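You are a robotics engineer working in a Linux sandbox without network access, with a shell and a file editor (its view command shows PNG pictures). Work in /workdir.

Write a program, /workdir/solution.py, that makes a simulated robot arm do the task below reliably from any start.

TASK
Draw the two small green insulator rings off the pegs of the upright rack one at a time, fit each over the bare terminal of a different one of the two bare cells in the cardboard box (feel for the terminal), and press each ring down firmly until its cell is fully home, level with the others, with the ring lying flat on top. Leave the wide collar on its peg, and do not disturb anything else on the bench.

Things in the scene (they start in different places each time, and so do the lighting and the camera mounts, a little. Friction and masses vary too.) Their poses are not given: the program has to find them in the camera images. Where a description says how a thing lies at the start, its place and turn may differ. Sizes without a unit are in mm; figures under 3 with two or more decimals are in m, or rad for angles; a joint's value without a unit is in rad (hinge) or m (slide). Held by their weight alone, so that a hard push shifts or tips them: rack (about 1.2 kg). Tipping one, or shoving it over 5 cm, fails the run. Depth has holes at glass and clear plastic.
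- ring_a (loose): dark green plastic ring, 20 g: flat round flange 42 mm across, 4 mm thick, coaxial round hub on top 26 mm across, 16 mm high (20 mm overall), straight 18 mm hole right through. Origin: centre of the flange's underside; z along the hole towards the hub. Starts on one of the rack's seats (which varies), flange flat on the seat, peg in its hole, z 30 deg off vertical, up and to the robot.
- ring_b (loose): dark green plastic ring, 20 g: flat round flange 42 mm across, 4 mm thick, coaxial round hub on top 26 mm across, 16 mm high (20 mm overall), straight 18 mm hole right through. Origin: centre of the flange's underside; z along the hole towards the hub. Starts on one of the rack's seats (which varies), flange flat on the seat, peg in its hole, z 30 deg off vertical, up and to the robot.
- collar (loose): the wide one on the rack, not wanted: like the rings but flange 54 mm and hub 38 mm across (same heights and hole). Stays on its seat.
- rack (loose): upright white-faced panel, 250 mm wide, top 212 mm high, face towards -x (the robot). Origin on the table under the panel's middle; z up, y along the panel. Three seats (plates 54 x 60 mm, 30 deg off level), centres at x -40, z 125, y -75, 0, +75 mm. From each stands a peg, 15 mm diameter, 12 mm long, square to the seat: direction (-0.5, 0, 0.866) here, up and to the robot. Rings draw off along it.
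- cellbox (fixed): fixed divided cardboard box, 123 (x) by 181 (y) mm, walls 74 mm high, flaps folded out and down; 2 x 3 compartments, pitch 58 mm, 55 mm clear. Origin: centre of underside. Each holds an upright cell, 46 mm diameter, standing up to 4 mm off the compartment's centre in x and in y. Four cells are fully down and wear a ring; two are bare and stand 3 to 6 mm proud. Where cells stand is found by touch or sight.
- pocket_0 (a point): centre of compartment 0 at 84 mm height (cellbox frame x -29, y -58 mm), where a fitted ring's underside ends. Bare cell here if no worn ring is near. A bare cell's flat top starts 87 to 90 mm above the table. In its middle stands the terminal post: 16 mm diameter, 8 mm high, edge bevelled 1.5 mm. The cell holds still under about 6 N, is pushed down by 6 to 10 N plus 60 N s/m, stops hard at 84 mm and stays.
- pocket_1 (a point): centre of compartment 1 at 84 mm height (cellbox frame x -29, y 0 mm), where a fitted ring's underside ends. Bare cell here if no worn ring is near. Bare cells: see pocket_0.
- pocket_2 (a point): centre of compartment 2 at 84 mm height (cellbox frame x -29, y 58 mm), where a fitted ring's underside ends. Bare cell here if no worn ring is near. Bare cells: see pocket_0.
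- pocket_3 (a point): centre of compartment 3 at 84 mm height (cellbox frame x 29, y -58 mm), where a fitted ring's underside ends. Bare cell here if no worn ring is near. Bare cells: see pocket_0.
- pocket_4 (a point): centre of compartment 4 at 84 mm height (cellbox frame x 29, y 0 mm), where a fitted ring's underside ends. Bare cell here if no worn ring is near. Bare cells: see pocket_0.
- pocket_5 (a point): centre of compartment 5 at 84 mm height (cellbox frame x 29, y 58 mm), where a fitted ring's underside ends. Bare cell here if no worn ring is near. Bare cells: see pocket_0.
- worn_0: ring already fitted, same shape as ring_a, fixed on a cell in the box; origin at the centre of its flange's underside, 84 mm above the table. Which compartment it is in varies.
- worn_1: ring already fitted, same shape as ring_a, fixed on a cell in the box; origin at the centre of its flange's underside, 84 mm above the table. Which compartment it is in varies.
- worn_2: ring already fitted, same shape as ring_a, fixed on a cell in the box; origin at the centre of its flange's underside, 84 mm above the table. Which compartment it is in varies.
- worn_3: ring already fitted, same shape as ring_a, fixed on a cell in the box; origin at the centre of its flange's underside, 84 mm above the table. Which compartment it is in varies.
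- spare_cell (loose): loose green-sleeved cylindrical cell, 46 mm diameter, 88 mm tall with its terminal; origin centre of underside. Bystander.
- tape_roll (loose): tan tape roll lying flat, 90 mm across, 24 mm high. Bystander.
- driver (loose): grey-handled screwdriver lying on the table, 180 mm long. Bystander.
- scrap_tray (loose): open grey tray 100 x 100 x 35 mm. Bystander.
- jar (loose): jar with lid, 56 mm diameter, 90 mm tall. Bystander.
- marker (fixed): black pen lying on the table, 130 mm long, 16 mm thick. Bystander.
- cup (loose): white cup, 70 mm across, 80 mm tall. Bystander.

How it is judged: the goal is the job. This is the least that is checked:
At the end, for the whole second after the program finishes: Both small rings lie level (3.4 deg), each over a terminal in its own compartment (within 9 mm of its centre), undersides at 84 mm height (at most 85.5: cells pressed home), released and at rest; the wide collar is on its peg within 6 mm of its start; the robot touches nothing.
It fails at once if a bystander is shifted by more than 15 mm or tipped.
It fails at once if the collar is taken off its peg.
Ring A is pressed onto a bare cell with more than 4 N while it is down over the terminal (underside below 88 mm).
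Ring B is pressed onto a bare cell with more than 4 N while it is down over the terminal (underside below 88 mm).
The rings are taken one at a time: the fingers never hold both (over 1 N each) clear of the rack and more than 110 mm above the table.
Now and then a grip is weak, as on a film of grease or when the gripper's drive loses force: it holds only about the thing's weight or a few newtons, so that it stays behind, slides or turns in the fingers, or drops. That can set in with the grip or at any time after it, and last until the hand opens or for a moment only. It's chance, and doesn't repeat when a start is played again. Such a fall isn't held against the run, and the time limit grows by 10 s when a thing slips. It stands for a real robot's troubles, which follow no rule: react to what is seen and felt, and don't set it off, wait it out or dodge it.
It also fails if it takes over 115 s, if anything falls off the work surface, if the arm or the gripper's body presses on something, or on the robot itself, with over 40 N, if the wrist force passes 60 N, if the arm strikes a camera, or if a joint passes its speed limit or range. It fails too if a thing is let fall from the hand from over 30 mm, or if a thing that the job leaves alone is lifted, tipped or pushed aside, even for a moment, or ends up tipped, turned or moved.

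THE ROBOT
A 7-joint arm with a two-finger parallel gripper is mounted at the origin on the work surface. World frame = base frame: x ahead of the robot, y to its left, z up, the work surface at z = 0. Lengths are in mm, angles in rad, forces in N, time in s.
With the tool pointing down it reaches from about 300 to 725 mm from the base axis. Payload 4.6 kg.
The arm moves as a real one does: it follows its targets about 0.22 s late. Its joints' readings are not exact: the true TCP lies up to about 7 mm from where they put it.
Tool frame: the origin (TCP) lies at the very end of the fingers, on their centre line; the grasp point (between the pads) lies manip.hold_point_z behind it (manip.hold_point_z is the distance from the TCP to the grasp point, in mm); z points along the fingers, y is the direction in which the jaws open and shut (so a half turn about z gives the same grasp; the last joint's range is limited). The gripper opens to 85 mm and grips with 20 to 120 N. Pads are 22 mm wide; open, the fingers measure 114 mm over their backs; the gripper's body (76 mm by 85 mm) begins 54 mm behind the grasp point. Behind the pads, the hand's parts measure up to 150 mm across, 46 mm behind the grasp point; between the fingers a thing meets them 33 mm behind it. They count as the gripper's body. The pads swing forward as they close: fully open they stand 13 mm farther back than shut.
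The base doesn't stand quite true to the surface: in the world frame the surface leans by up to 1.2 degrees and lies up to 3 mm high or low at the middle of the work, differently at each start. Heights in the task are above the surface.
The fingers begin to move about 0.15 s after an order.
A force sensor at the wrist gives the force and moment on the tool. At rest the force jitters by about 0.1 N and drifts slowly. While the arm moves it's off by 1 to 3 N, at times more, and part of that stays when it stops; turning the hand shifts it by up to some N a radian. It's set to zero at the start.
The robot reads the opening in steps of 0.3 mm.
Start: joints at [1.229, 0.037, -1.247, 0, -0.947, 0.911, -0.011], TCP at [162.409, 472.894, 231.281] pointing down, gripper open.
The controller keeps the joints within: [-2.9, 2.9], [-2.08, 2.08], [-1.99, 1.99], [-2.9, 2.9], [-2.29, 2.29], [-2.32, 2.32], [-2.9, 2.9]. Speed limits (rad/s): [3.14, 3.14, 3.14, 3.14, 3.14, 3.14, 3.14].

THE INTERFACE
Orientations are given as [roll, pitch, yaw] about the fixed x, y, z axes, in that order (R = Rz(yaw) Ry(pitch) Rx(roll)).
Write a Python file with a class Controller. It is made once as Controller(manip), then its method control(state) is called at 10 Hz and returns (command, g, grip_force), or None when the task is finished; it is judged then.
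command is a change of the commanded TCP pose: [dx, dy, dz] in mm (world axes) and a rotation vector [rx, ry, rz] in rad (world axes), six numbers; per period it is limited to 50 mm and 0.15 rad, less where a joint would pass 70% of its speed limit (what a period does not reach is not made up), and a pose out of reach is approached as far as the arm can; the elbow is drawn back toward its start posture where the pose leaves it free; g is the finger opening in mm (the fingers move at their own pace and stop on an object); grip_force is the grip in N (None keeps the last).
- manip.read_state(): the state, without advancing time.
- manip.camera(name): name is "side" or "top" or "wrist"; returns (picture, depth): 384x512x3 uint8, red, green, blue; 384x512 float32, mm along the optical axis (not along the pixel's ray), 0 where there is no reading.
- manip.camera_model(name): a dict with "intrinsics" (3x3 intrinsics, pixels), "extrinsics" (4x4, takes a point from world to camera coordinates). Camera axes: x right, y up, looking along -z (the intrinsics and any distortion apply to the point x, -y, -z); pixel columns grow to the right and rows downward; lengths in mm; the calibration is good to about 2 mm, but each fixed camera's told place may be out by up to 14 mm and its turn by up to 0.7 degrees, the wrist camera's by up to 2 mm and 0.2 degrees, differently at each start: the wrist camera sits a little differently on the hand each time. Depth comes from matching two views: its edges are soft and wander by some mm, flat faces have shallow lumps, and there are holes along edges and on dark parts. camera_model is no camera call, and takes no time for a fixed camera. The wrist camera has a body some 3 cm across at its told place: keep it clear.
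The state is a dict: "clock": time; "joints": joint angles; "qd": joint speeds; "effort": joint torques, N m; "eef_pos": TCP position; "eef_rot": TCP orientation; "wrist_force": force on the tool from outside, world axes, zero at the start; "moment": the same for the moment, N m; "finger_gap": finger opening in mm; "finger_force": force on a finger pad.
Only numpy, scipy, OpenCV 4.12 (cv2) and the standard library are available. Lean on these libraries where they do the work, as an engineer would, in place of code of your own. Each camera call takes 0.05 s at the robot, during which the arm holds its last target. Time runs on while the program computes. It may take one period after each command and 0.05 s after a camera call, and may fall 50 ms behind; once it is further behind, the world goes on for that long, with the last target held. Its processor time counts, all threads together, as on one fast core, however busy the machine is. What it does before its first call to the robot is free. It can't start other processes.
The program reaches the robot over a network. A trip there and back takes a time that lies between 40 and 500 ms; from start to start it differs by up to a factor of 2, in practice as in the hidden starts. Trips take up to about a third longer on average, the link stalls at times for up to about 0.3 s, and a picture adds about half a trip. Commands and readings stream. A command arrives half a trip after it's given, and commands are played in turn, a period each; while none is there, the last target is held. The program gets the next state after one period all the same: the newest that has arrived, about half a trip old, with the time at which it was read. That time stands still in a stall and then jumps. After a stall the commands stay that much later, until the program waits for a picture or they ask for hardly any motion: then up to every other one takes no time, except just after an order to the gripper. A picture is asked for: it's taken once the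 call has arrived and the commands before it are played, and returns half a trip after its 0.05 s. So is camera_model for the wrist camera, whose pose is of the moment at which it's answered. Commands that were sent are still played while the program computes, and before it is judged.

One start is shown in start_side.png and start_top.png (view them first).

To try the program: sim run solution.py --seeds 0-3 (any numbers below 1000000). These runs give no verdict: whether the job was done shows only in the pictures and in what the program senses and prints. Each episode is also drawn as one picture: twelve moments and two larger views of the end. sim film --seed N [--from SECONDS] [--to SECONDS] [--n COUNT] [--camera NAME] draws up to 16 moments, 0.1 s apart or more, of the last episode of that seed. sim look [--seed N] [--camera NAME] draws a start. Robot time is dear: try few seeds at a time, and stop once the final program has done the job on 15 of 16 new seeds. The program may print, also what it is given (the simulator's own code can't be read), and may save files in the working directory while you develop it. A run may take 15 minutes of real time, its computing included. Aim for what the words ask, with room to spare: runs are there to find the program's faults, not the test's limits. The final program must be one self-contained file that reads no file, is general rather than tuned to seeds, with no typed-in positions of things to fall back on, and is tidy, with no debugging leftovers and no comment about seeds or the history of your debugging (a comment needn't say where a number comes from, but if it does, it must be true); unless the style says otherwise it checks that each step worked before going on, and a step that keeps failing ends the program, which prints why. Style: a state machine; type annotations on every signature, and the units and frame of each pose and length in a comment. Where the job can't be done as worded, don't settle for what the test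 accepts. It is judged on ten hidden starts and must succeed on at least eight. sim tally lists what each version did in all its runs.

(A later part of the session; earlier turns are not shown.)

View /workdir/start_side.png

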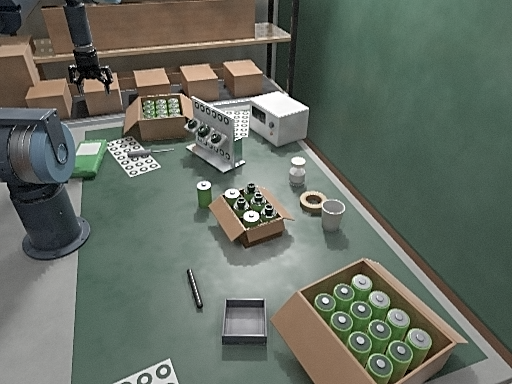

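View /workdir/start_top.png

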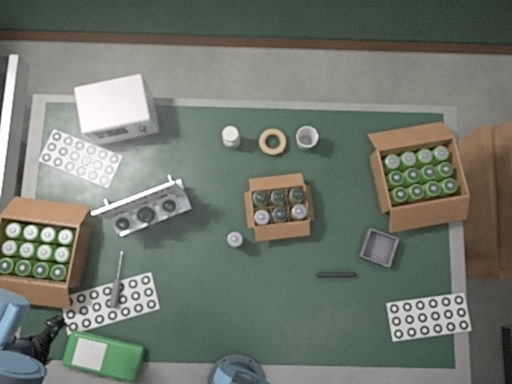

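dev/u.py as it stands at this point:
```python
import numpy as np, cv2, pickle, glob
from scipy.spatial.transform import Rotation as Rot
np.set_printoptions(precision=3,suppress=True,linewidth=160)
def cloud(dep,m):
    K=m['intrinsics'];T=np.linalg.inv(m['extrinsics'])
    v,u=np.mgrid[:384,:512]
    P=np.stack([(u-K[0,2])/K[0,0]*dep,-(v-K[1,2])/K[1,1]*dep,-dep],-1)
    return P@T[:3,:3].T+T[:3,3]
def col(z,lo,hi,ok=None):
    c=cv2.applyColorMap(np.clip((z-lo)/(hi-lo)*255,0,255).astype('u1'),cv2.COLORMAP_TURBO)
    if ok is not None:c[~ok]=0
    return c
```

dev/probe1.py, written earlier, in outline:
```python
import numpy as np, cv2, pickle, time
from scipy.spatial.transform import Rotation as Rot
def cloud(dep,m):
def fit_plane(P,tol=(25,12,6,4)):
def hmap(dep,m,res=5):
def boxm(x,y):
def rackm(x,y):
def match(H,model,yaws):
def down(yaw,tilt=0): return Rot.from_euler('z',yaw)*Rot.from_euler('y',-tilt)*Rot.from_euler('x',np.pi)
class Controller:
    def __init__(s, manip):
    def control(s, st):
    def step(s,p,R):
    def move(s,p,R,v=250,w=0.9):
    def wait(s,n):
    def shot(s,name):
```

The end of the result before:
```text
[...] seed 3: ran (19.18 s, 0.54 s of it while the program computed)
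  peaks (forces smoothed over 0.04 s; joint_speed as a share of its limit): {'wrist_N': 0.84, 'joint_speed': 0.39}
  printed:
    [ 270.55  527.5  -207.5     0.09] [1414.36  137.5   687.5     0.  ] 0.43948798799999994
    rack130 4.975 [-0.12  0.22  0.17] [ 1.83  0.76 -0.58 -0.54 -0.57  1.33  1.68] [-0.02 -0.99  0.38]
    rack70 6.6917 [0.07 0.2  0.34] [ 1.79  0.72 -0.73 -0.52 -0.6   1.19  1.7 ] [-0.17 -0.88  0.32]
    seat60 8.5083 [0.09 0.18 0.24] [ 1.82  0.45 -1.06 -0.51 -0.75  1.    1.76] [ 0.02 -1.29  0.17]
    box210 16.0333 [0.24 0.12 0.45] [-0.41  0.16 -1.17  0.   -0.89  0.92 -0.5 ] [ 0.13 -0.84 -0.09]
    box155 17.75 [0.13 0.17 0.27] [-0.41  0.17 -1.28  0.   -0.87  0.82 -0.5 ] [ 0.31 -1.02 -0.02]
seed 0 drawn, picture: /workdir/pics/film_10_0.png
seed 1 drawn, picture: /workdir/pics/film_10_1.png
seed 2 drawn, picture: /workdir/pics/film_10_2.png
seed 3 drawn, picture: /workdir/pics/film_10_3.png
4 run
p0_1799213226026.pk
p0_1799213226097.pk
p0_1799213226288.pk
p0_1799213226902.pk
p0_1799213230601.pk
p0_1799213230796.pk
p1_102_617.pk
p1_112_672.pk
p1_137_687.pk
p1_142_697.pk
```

```bash
cd /workdir/dev; cat > c2.py <<'E'
from u import *
from probe1 import hmap
import time
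BANDS=np.array([25,78,112,165,235])
def boxm(x,y):
    x,y=abs(x),abs(y)
    b=np.full(x.shape,-1)
    b[(x<130)&(y<135)]=0
    b[(x<112)&(y<120)]=-1
    b[(x<95)&(y<85)]=1
    b[(x<58)&(y<105)]=1
    b[(x<58)&(y<87)]=-1
    b[np.hypot(x-29,np.minimum(y,abs(y-58)))<18]=2
    return b
def rackm(x,y):
    b=np.full(x.shape,-1);y=abs(y)
    b[(x>-105)&(x<-80)&(y<125)]=0
    b[(x>-62)&(x<-18)&(np.minimum(y,abs(y-75))<26)]=3
    b[(abs(x)<5)&(y<122)]=4
    return b
def match(H,model,yaws):
    B=np.where(H>-99,np.digitize(H,BANDS),-1)
    L=[(B==k).astype('f4') for k in range(5)]
    g=np.arange(-32,33)*5.;X,Y=np.meshgrid(g,g,indexing='ij');best=(-1,);Es=[]
    for a in yaws:
        c,s=np.cos(a),np.sin(a)
        T=model(c*X+s*Y,-s*X+c*Y)
        E=np.prod([np.maximum(cv2.filter2D(L[k],-1,(T==k).astype('f4')/(T==k).sum(),borderType=cv2.BORDER_CONSTANT),0) for k in np.unique(T[T>=0])],0)
        Es.append(E)
        i=np.unravel_index(E.argmax(),E.shape)
        if E[i]>best[0]:best=(E[i],102.5+5*i[0],-697.5+5*i[1],a,i)
    E=np.max(Es,0);i=best[4];E[max(0,i[0]-20):i[0]+20,max(0,i[1]-20):i[1]+20]=0
    return np.array(best[:4]+(E.max(),))
if __name__=='__main__':
  for f in sorted(glob.glob('../data/p0*')):
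    d=pickle.load(open(f,'rb'));(im,dep),m=d['top']
    H,c=hmap(dep,m);t=time.time()
    print(match(H,boxm,np.radians(np.arange(-90,90,5))),match(H,rackm,np.radians(np.arange(-60,61,3))),time.time()-t)
E
python3 c2.py
```

```text
[   0.95  547.5  -222.5    -0.09    0.25] [  0.81 642.5  157.5    0.26   0.2 ] 0.3955867290496826
[  0.87 542.5  -47.5    0.09   0.23] [  0.89 687.5  212.5    0.05   0.22] 0.3915097713470459
[   0.9   527.5  -207.5     0.09    0.23] [  0.73 532.5  262.5    0.31   0.18] 0.3876190185546875
[   0.91  577.5  -147.5    -0.17    0.25] [  0.84 647.5  172.5    0.     0.22] 0.38625502586364746
[  0.95 562.5  -82.5    0.09   0.25] [  0.87 617.5  292.5    0.21   0.2 ] 0.3908267021179199
[   0.93  562.5  -122.5    -0.17    0.24] [  0.8  582.5  217.5   -0.05   0.19] 0.38828182220458984
```

```bash
cd /workdir/dev; rm ../data/p1*; python3 - <<'E'
s=open('probe1.py').read();c=open('c2.py').read()
a=s.index('def boxm');b=s.index('def down')
new=c[c.index('BANDS='):c.index("if __name__")]
open('probe2.py','w').write(s[:a]+new+s[b:])
E
cd ..; sim run dev/probe2.py --seeds 4-7; cd dev; python3 -c "
from u import *
rows=[]
for f in sorted(glob.glob('../data/p1*')):
    sh,log=pickle.load(open(f,'rb'))
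    rows.append(np.hstack([sh[k][0][...,::-1] for k in ('rack70','seat60','box210','box155')]))
cv2.imwrite('../m.png',np.vstack(rows))
"
```

View /workdir/m.png

```text
seed 4: ran (15.67 s, 0.47 s of it while the program computed)
  peaks (forces smoothed over 0.04 s; joint_speed as a share of its limit): {'wrist_N': 0.79, 'joint_speed': 0.26}
  printed:
    [   0.93  562.5  -122.5    -0.17    0.24] [  0.8  582.5  217.5   -0.07   0.19] 0.358568274
    rack130 5.2 [0.16 0.25 0.15] [ 0.78 -0.4  -1.74 -0.39 -0.98  0.46  0.83] [-0.23  2.87 -1.06]
    rack70 6.9833 [0.12 0.21 0.29] [ 0.71 -0.33 -1.8  -0.38 -0.91  0.38  0.82] [-0.18  2.61 -0.83]
    seat60 8.8667 [0.1  0.19 0.26] [ 0.54 -0.46 -1.91 -0.31 -0.97  0.29  0.64] [-0.1   3.03 -1.21]
    box210 12.45 [0.2  0.18 0.42] [-0.23  0.18 -1.15 -0.   -0.89  0.92 -0.05] [ 0.31  2.97 -0.09]
    box155 14.2333 [0.15 0.08 0.16] [-0.23  0.18 -1.26 -0.   -0.87  0.83 -0.05] [0.39 3.04 0.25]
seed 5: ran (15.46 s, 0.42 s of it while the program computed)
  peaks (forces smoothed over 0.04 s; joint_speed as a share of its limit): {'wrist_N': 0.79, 'joint_speed': 0.17}
  printed:
    [  0.95 562.5  -82.5    0.09   0.25] [  0.87 617.5  292.5    0.21   0.2 ] 0.347128751
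    rack130 5.0833 [0.14 0.23 0.17] [ 0.65 -0.32 -1.68 -0.22 -0.89  0.41  0.45] [-0.14 -0.68 -0.  ]
    rack70 6.8167 [0.24 0.31 0.39] [ 0.62 -0.23 -1.72 -0.22 -0.81  0.35  0.45] [-0.22 -0.67  0.29]
    seat60 8.65 [-0.05  0.12  0.15] [ 0.42 -0.28 -1.78 -0.12 -0.83  0.3   0.24] [-0.16 -0.46  0.23]
    box210 12.2833 [0.11 0.2  0.28] [-0.17  0.15 -1.18  0.   -0.88  0.93 -0.26] [ 1.97 -0.53 -0.09]
    box155 14.025 [0.14 0.12 0.29] [-0.17  0.16 -1.29  0.   -0.86  0.83 -0.26] [ 2.01 -0.68 -0.08]
seed 6: ran (14.43 s, 0.44 s of it while the program computed)
  peaks (forces smoothed over 0.04 s; joint_speed as a share of its limit): {'wrist_N': 0.8, 'joint_speed': 0.18}
  printed:
    [   0.92  457.5  -102.5    -0.17    0.23] [  0.86 647.5  147.5    0.14   0.22] 0.35850669500000004
    rack130 5.4083 [0.25 0.2  0.12] [ 0.3  -0.43 -1.76 -0.08 -0.93  0.37  0.16] [ 1.31 -2.05  1.41]
    rack70 6.9417 [0.13 0.14 0.22] [ 0.28 -0.33 -1.8  -0.08 -0.85  0.3   0.16] [ 1.69 -2.2   1.43]
    seat60 8.575 [0.19 0.17 0.22] [ 0.07 -0.32 -1.81  0.04 -0.84  0.29 -0.08] [ 1.63 -1.94  1.49]
    box210 11.5083 [0.06 0.16 0.15] [-0.24 -0.16 -1.46 -0.   -1.04  0.8  -0.06] [ 1.43 -3.09  0.02]
    box155 13.0417 [0.06 0.02 0.18] [-0.24 -0.15 -1.57 -0.   -1.01  0.71 -0.06] [ 1.46 -3.2  -0.06]
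seed 7: ran (16.06 s, 0.44 s of it while the program computed)
  peaks (forces smoothed over 0.04 s; joint_speed as a share of its limit): {'wrist_N': 0.8, 'joint_speed': 0.28}
  printed:
    [   0.91  642.5  -162.5     0.17    0.22] [  0.8  647.5  162.5   -0.14   0.17] 0.348253232
    rack130 5.625 [0.1  0.19 0.01] [ 0.59 -0.29 -1.66 -0.35 -0.91  0.46  0.73] [-1.27 -1.89  0.56]
    rack70 7.3667 [0.27 0.32 0.34] [ 0.53 -0.21 -1.71 -0.34 -0.84  0.39  0.72] [-1.24 -1.66  0.6 ]
    seat60 9.225 [0.05 0.17 0.2 ] [ 0.36 -0.32 -1.81 -0.26 -0.87  0.32  0.54] [-1.12 -1.68  0.41]
    box210 12.875 [0.14 0.17 0.35] [-0.28  0.48 -0.84  0.   -0.72  1.11 -0.45] [ 0.07 -1.42 -0.02]
    box155 14.625 [0.15 0.13 0.37] [-0.28  0.48 -0.95  0.   -0.71  1.   -0.45] [-0.05 -1.71  0.09]
seed 4 drawn, picture: /workdir/pics/film_14_4.png
seed 5 drawn, picture: /workdir/pics/film_14_5.png
seed 6 drawn, picture: /workdir/pics/film_14_6.png
seed 7 drawn, picture: /workdir/pics/film_14_7.png
4 run
```

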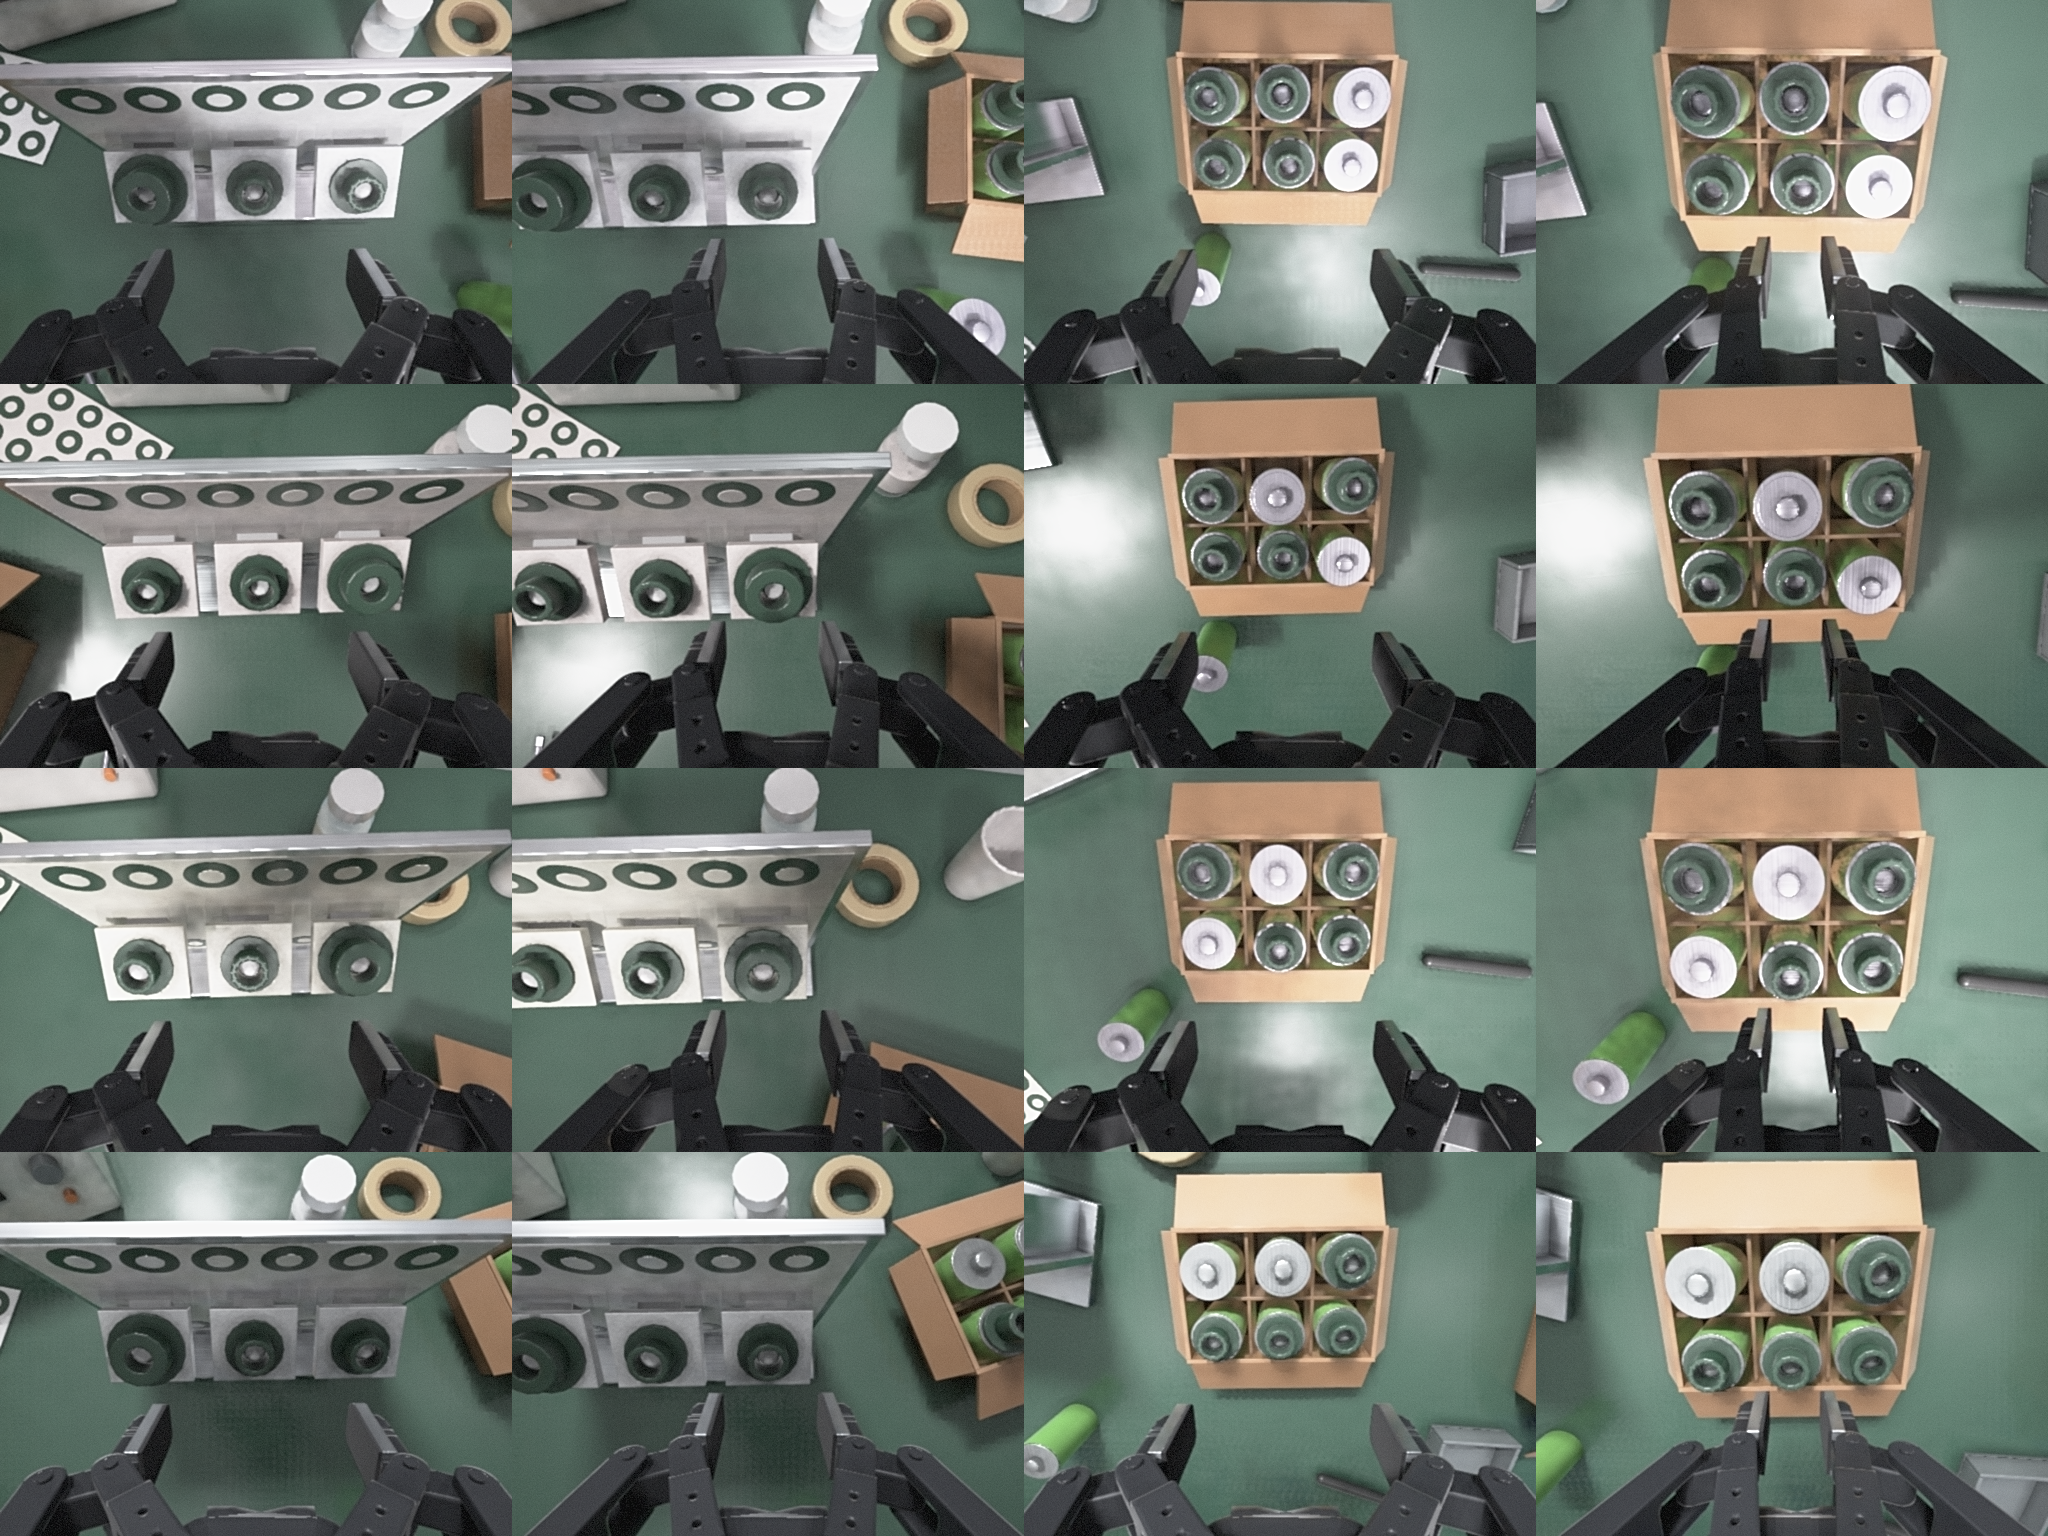

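```bash
cd /workdir/dev; python3 -c "
from u import *
from probe1 import fit_plane
rows=[]
for f in sorted(glob.glob('../data/p1*'))[:3]:
    sh,log=pickle.load(open(f,'rb'))
    r=[]
    im,dep,m,st=sh['seat60'];P=cloud(dep,m);R=Rot.from_euler('xyz',st['eef_rot']).as_matrix();Q=(P-st['eef_pos'])@R
    z=-Q[...,2];z0=np.median(z[150:230,200:310])
    sl=np.s_[130:260,130:330]
    r+=[im[sl][...,::-1],col(z,z0-8,z0+25,dep>0)[sl]]
    im,dep,m,st=sh['box155'];P=cloud(dep,m);c=fit_plane(P[(dep>0)&(abs(P[...,2])<25)]);print(c)
    z=P[...,2]-P[...,:2]@c[:2]-c[2]
    sl=np.s_[80:210,200:400]
    r+=[im[sl][...,::-1],col(z,78,108,dep>0)[sl]]
    rows.append(np.hstack(r))
cv2.imwrite('../m.png',cv2.resize(np.vstack(rows),None,fx=2.5,fy=2.5,interpolation=cv2.INTER_CUBIC))
"
```

View /workdir/m.png

```text
[-0.   -0.01  5.6 ]
[ 0.01  0.01 -4.42]
[-0.   -0.    9.14]
```

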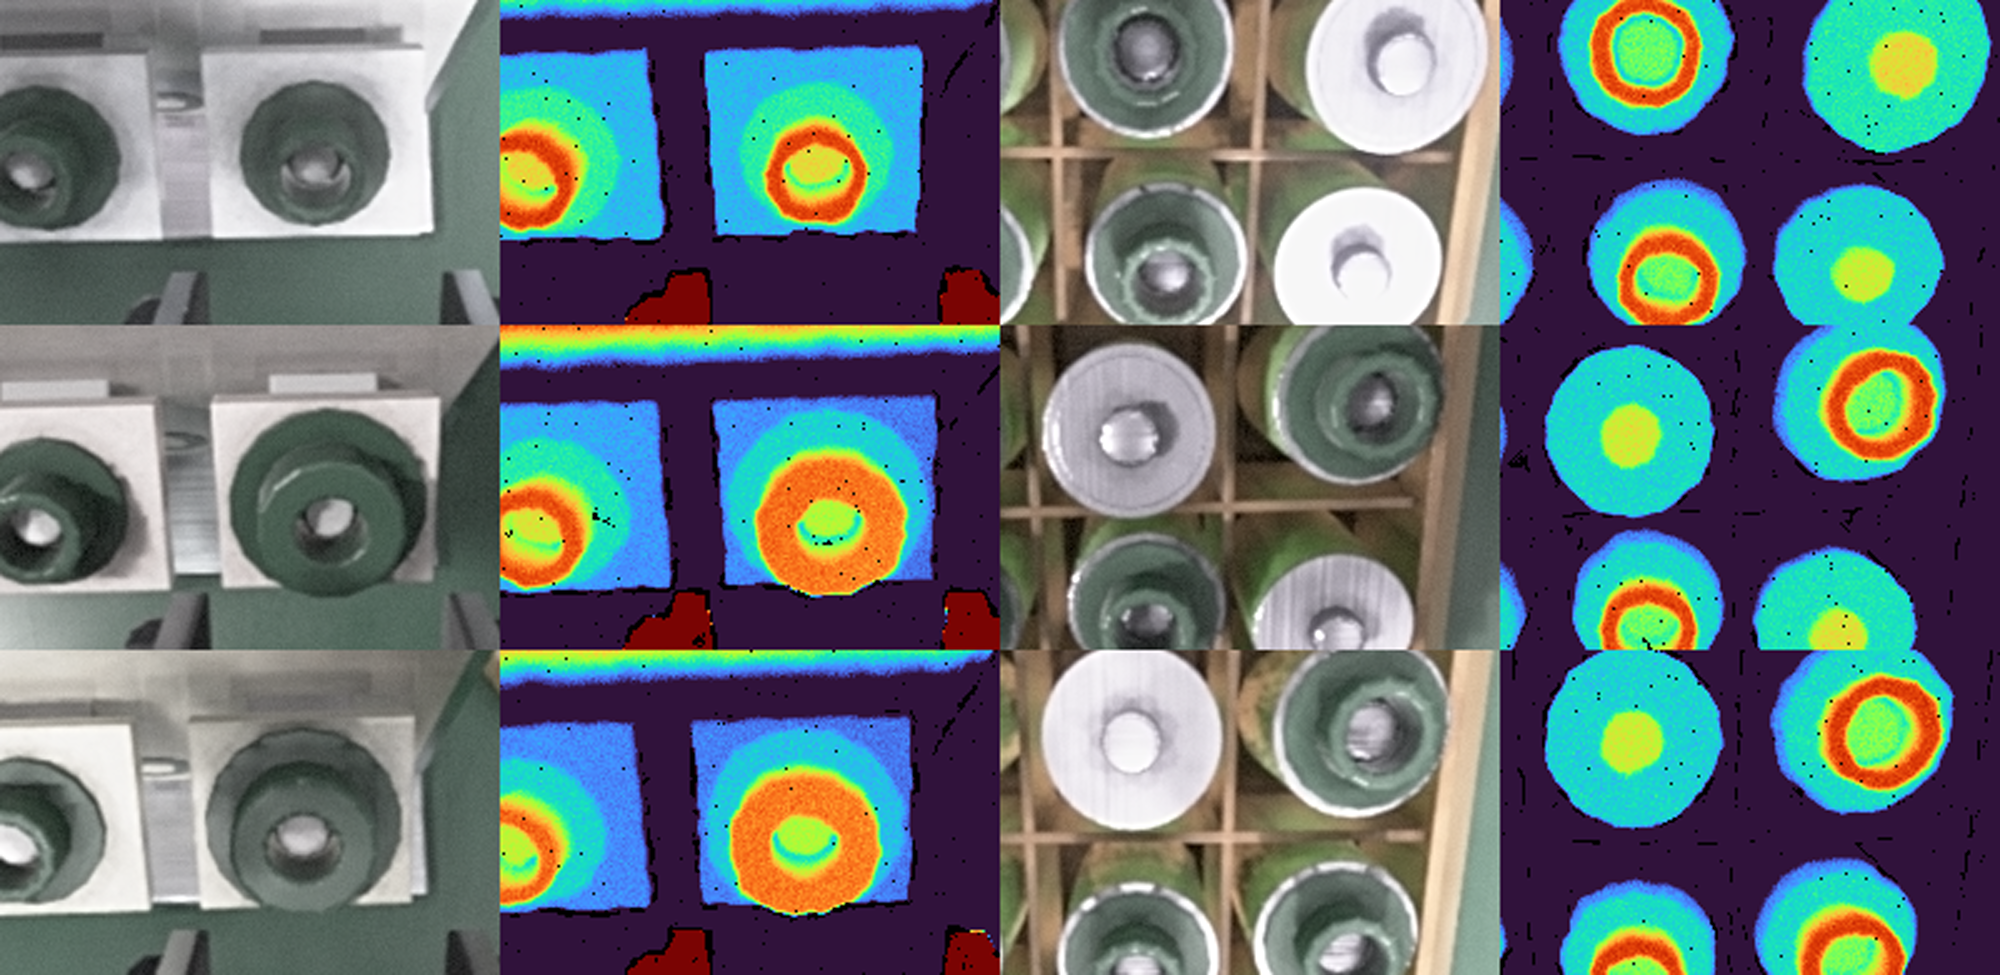

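```bash
cd /workdir/dev; cat > f1.py <<'E'
from u import *
from probe1 import fit_plane
from scipy.optimize import least_squares
import time
RING=np.array([(9,21,0,4),(9,13,0,20.)]);CELL=np.array([(-23,23,-40,0),(-8,8,-40,8.)])
def sdf(P,prof,o,a):
    d=P-o;z=d@a;r=np.sqrt(np.maximum((d*d).sum(1)-z*z,0))
    dr=np.maximum(prof[:,0:1]-r,r-prof[:,1:2]);dz=np.maximum(prof[:,2:3]-z,z-prof[:,3:4])
    return (np.hypot(np.maximum(dr,0),np.maximum(dz,0))+np.minimum(np.maximum(dr,dz),0)).min(0)
def fit(P,prof,o,a):
    B=np.linalg.svd(a[None])[2][1:]
    def un(x):
        b=a+x[3:]@B/20;return o+x[:3],b/np.linalg.norm(b)
    x=np.zeros(5)
    for gate,fs in((6,1.5),(2,.5)):
        Q=P[abs(sdf(P,prof,*un(x)))<gate];Q=Q[::max(1,len(Q)//1500)]
        x=least_squares(lambda x:sdf(Q,prof,*un(x)),x,loss='cauchy',f_scale=fs,xtol=1e-3,ftol=1e-4).x
    return un(x)
def draw(im,m,o,a,circ,S=4):
    B=np.linalg.svd(a[None])[2][1:];t=np.linspace(0,2*np.pi,24,endpoint=False)
    for r,z in circ:
        P=o+a*z+r*np.c_[np.cos(t),np.sin(t)]@B
        C=P@m['extrinsics'][:3,:3].T+m['extrinsics'][:3,3];K=m['intrinsics']
        for c in C: cv2.circle(im,(int(round((K[0,2]+K[0,0]*c[0]/-c[2]+.5)*S-.5)),int(round((K[1,2]-K[0,0]*c[1]/-c[2]+.5)*S-.5))),1,(0,0,255),-1)
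if __name__=='__main__':
  rows=[]
  for f in sorted(glob.glob('../data/p1*')):
    sh,log=pickle.load(open(f,'rb'));print(f)
    for k in('box210','box155'):
        im,dep,m,st=sh[k];P=cloud(dep,m);c=fit_plane(P[(dep>0)&(abs(P[...,2])<25)]);h=P[...,2]-P[...,:2]@c[:2]-c[2]
        big=cv2.resize(im[...,::-1],None,fx=4,fy=4,interpolation=cv2.INTER_CUBIC)
        n,L,S,C=cv2.connectedComponentsWithStats(((h>82)&(h<110)&(dep>0)).astype('u1'))
        for i in range(1,n):
            if S[i,4]<1200:continue
            Q=P[L==i];top=np.percentile(h[L==i],97);o=np.median(Q,0);t=time.time()
            if top<101:
                o,a=fit(Q,CELL,o,np.array([0,0,1.]));draw(big,m,o,a,[(23,0),(6.5,8)])
            else:
                o[2]=np.percentile(Q[:,2],97)-20.5;o,a=fit(Q,RING,o,np.array([0,0,1.]));draw(big,m,o,a,[(21,4),(13,20),(9,20)])
            print(k,'bare' if top<101 else 'worn',round(top,1),o,np.degrees(a[:2]+c[:2]),round(o[2]-o[:2]@c[:2]-c[2],2),round(time.time()-t,3))
    rows.append(big[200:950,500:1600])
    for k in sh:
        im,dep,m,st=sh[k];P=cloud(dep,m)[dep>0];R=Rot.from_euler('xyz',st['eef_rot']).as_matrix();Q=(P-st['eef_pos'])@R
        Q=Q[(Q[:,2]<8)&(Q[:,2]>-30)&(abs(Q[:,0])<20)&(abs(Q[:,1])<st['finger_gap']/2+15)]
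        o=[]
        for sg in(1,-1):
            q=Q[Q[:,1]*sg>0];inner=q[(abs(q[:,0])<6)]
            o+=[np.median(inner[:,1]),np.percentile(q[:,0],85),np.percentile(q[:,2],99)]
        print(k,round(st['finger_gap'],1),np.array(o),round((o[0]+o[3])/2,2))
  cv2.imwrite('../m.png',np.vstack([np.hstack(rows[:2]),np.hstack(rows[2:])]))
E
python3 f1.py
```

View /workdir/m.png

```text
../data/p1_582_217.pk
box210 worn 103.2 [ 608.29 -130.22   89.5 ] [-0.24 -0.02] 82.85 0.008
box210 worn 103.3 [616.25 -72.76  88.96] [-0.11 -0.14] 82.85 0.01
box210 bare 96.4 [ 593.79 -192.38   95.55] [ 0.11 -0.05] 88.29 0.01
box210 worn 103.3 [ 550.41 -126.03   89.49] [-0.27  0.03] 82.81 0.01
box210 worn 103.2 [560.37 -65.63  88.96] [0.36 0.17] 82.85 0.017
box210 bare 95.1 [ 539.51 -178.47   94.04] [ 0.12 -0.04] 86.86 0.007
box155 worn 103.4 [ 607.78 -129.57   88.99] [ 0.07 -0.02] 82.88 0.009
box155 worn 103.4 [615.36 -72.09  88.46] [-0.35 -0.19] 82.89 0.01
box155 bare 96.5 [ 593.36 -192.24   94.97] [-0.11 -0.13] 88.28 0.009
box155 worn 103.3 [562.89 -67.61  88.47] [ 0.15 -0.2 ] 82.87 0.015
box155 worn 103.4 [ 553.41 -125.74   89.1 ] [ 0.94 -0.21] 82.96 0.013
box155 bare 95.0 [ 539.15 -177.56   93.51] [ 0.18 -0.06] 86.89 0.008
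rack130 84.9 [ 42.01  11.5    3.51 -43.02  11.33   2.62] -0.51
rack70 84.9 [ 41.87  11.6    1.46 -43.14  11.31  -0.38] -0.63
seat60 48.1 [ 23.59  11.66   2.87 -24.57  11.4    0.24] -0.49
box210 84.9 [ 41.9   11.45   1.26 -43.05  11.31   1.58] -0.57
box155 25.9 [ 12.68  11.61   3.98 -13.73  11.58   6.32] -0.53
../data/p1_617_292.pk
box210 worn 103.5 [ 606.41 -136.18   84.51] [ 0.15 -0.46] 83.11 0.01
box210 bare 95.3 [592.   -75.35  88.95] [-0.16  0.07] 87.07 0.012
box210 worn 103.6 [587.8  -19.03  85.66] [-0.06  0.2 ] 83.22 0.009
box210 worn 103.4 [542.22 -84.64  84.26] [ 0.17 -0.2 ] 83.05 0.013
box210 worn 103.5 [535.74 -25.53  84.94] [-0.16  0.25] 83.17 0.025
box210 bare 96.0 [ 541.47 -139.49   88.47] [ 0.11 -0.07] 87.85 0.007
box155 worn 103.7 [ 606.14 -135.3    84.27] [0.28 0.07] 83.07 0.01
box155 worn 103.6 [587.54 -18.18  85.41] [-0.02  0.  ] 83.14 0.011
box155 bare 95.4 [591.95 -74.91  88.78] [ 0.12 -0.02] 87.08 0.009
box155 worn 103.6 [545.46 -83.24  84.28] [0.77 0.1 ] 83.22 0.013
box155 worn 103.6 [538.71 -26.39  84.81] [0.11 0.3 ] 83.2 0.011
box155 bare 95.9 [ 540.99 -138.67   88.25] [-0.08 -0.17] 87.84 0.011
rack130 84.9 [ 42.61  12.38   2.15 -42.79  12.35   1.72] -0.09
rack70 84.9 [ 42.55  12.23  -5.5  -42.79  12.37   0.46] -0.12
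seat60 48.1 [ 23.87  12.41   4.89 -24.07  12.46   6.48] -0.1
box210 84.9 [ 42.45  12.27  -3.6  -42.66  12.33   4.05] -0.1
box155 25.9 [ 12.99  12.66   2.49 -13.12  12.42   6.74] -0.06
../data/p1_647_147.pk
box210 worn 103.9 [505.98 -46.79  90.68] [0.17 0.23] 83.46 0.011
box210 worn 104.1 [ 485.96 -163.7    91.  ] [ 0.3  -0.03] 83.5 0.009
box210 bare 95.1 [ 492.95 -104.51   94.17] [-0.56  0.04] 86.8 0.011
box210 worn 103.9 [ 432.79 -150.19   91.18] [0.89 0.26] 83.48 0.009
box210 bare 96.8 [447.49 -35.77  96.  ] [-0.3   0.11] 88.56 0.007
box210 worn 103.9 [432.25 -95.35  90.99] [-0.62 -0.16] 83.38 0.016
box155 worn 104.1 [ 485.82 -163.55   90.99] [-0.22 -0.04] 83.51 0.012
box155 worn 104.1 [505.87 -46.37  90.74] [0.34 0.11] 83.54 0.012
box155 bare 95.2 [ 492.97 -104.24   94.23] [0.04 0.05] 86.88 0.008
box155 worn 104.0 [ 432.35 -150.07   91.23] [0.45 0.44] 83.56 0.01
box155 bare 96.8 [447.21 -35.59  96.01] [-0.01 -0.02] 88.6 0.009
box155 worn 104.1 [436.15 -95.09  91.09] [ 0.74 -0.08] 83.53 0.016
rack130 84.9 [ 42.84  10.8   -4.49 -42.79  10.78   0.98] 0.03
rack70 84.9 [ 42.91  10.9   -1.47 -42.77  10.76  -8.31] 0.07
seat60 48.1 [ 24.21  10.95   3.59 -24.13  10.87   2.22] 0.04
box210 84.9 [ 42.86  10.94   1.24 -42.75  10.68  -4.38] 0.06
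box155 25.9 [ 13.24  11.16   2.93 -13.39  10.9    3.48] -0.07
../data/p1_647_162.pk
box210 worn 103.3 [ 684.   -210.77   89.47] [0.02 0.  ] 82.86 0.011
box210 bare 96.7 [ 670.13 -157.86   95.21] [-0.02 -0.13] 88.43 0.009
box210 bare 96.2 [656.98 -97.17  95.12] [-0.04 -0.22] 88.09 0.008
box210 worn 103.1 [ 627.17 -215.89   88.34] [0.35 0.47] 82.82 0.011
box210 worn 103.1 [ 610.95 -165.57   88.43] [-0.22  0.18] 82.81 0.024
box210 worn 103.1 [ 602.86 -111.66   88.85] [ 0.52 -0.21] 82.94 0.015
box155 worn 103.3 [ 683.87 -209.74   89.02] [ 0.13 -0.08] 82.77 0.02
box155 bare 96.6 [ 669.59 -156.83   94.87] [-0.2  -0.24] 88.45 0.01
box155 bare 96.3 [656.66 -96.39  94.77] [ 0.06 -0.01] 88.11 0.008
box155 worn 103.3 [ 627.12 -214.89   87.98] [-0.25  0.09] 82.81 0.017
box155 worn 103.1 [ 614.6  -164.62   88.16] [-0.39 -0.43] 82.81 0.014
box155 worn 103.1 [ 602.81 -110.8    88.44] [-0.12  0.14] 82.87 0.016
rack130 84.9 [ 41.51  11.26   2.54 -43.46  11.04   1.52] -0.98
rack70 84.9 [ 41.59  11.31   0.35 -43.5   11.2   -0.46] -0.95
seat60 48.1 [ 22.88  11.51   2.73 -25.11  11.21   2.69] -1.11
box210 84.9 [ 41.53  11.22  -2.1  -43.35  11.05  -2.33] -0.91
box155 25.9 [ 12.02  11.5    4.97 -14.05  11.32   4.39] -1.02
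```

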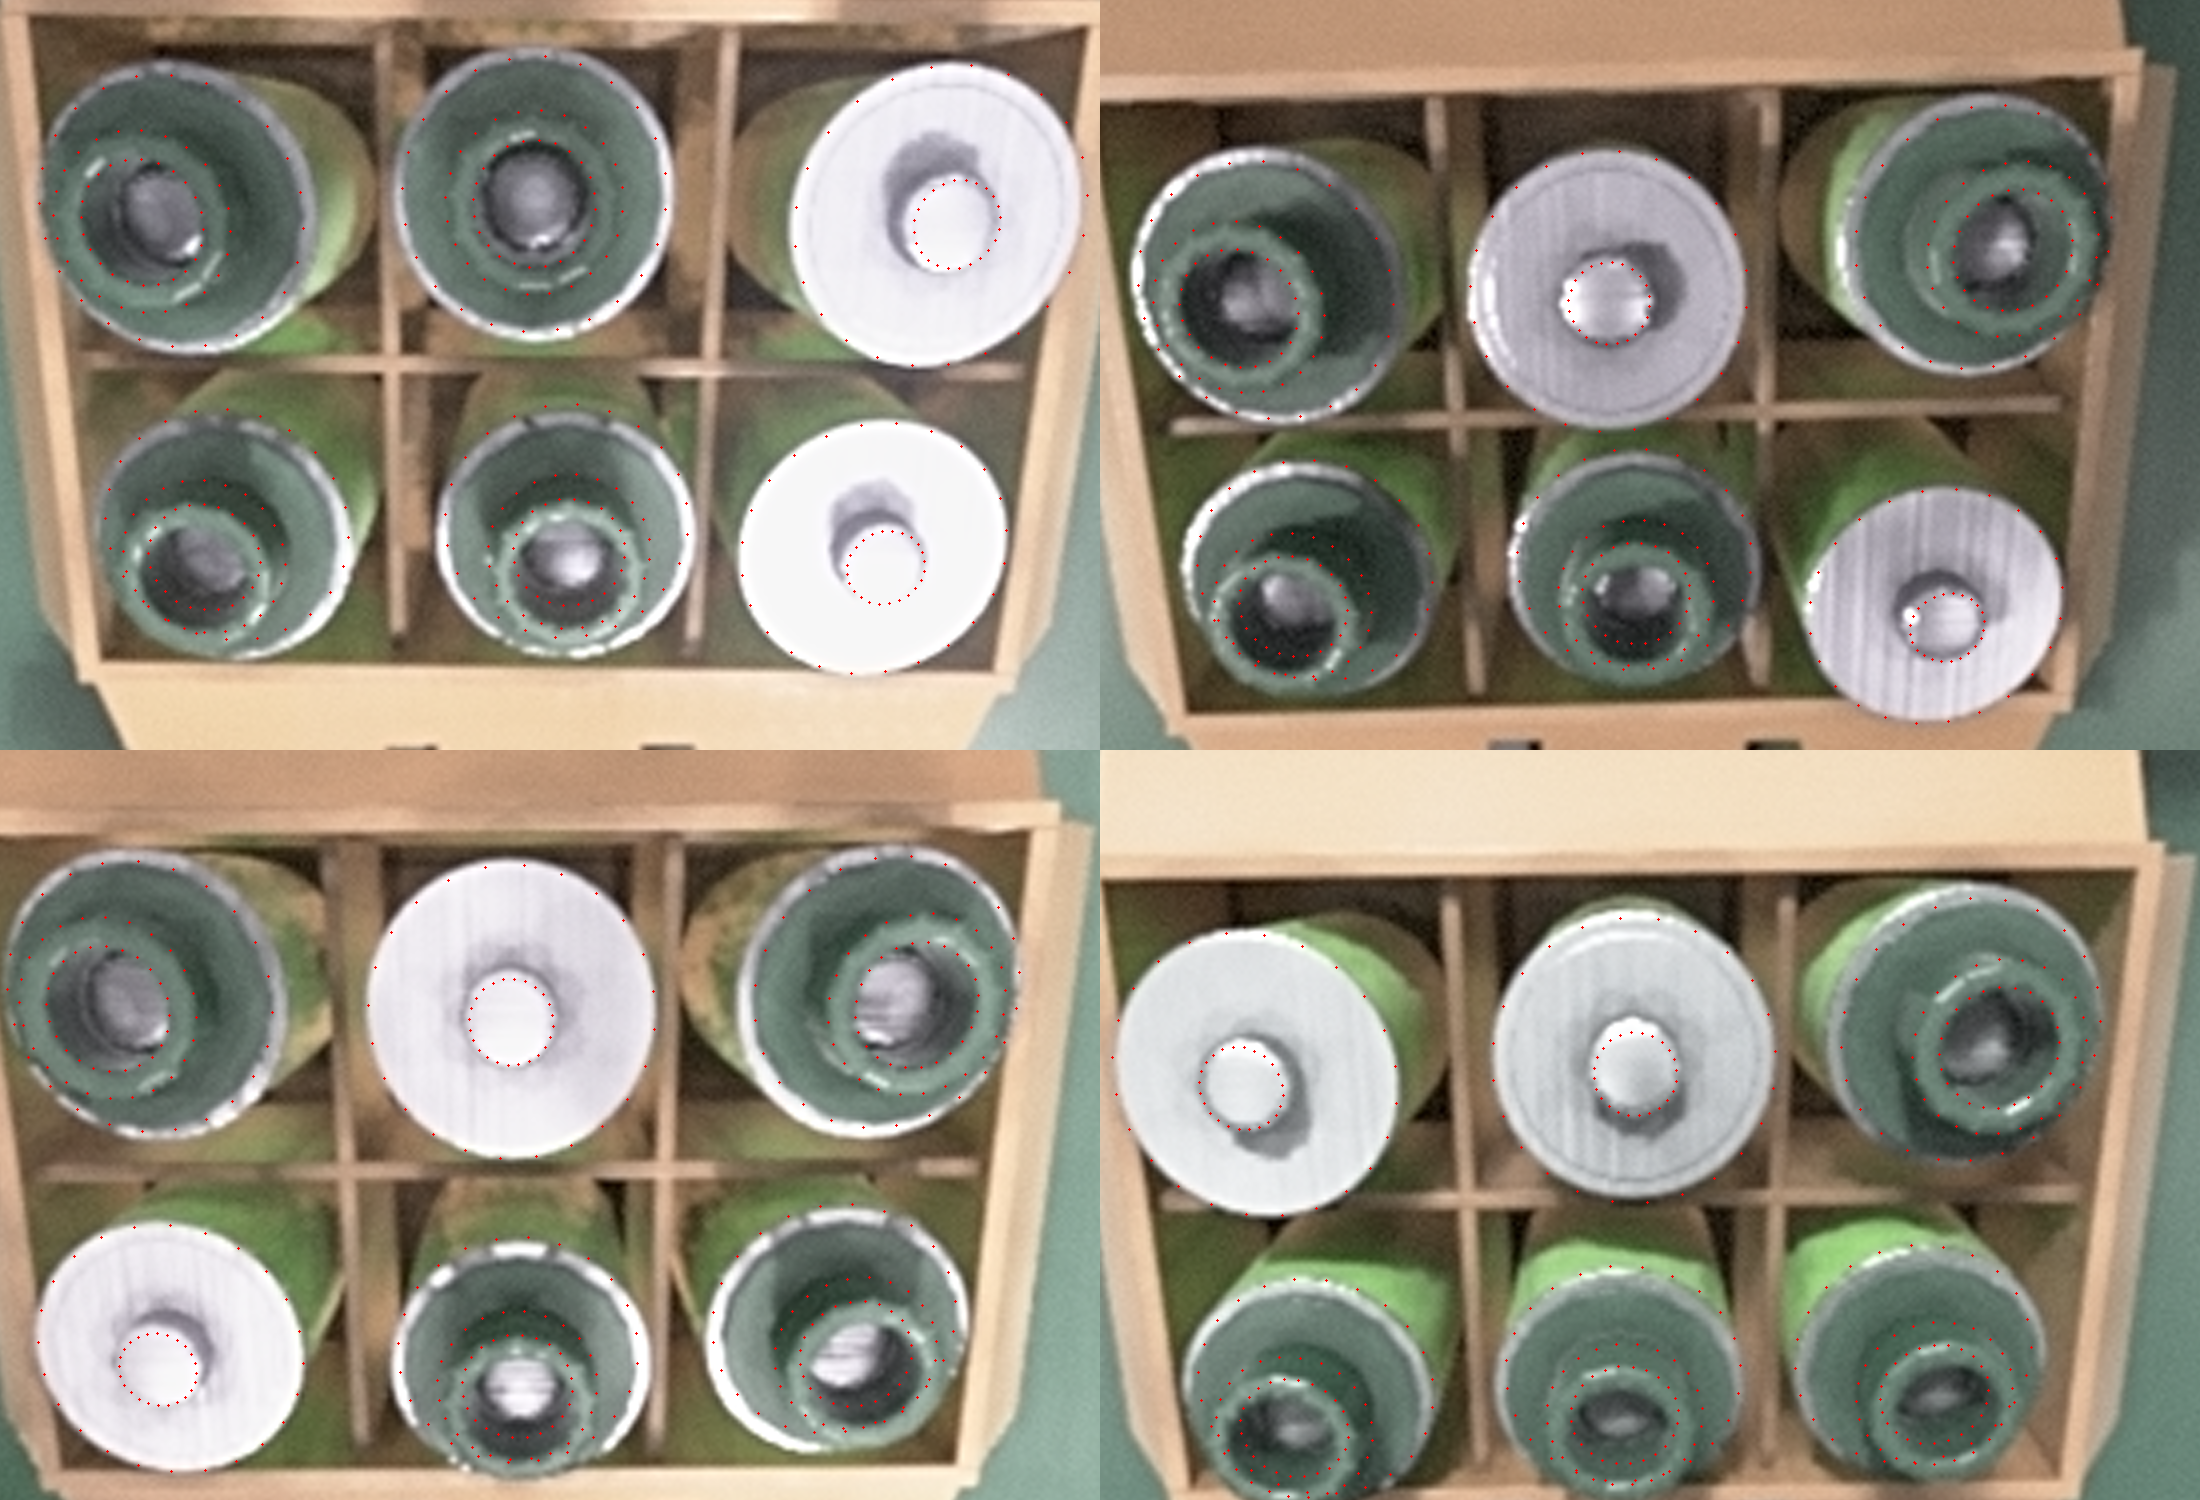

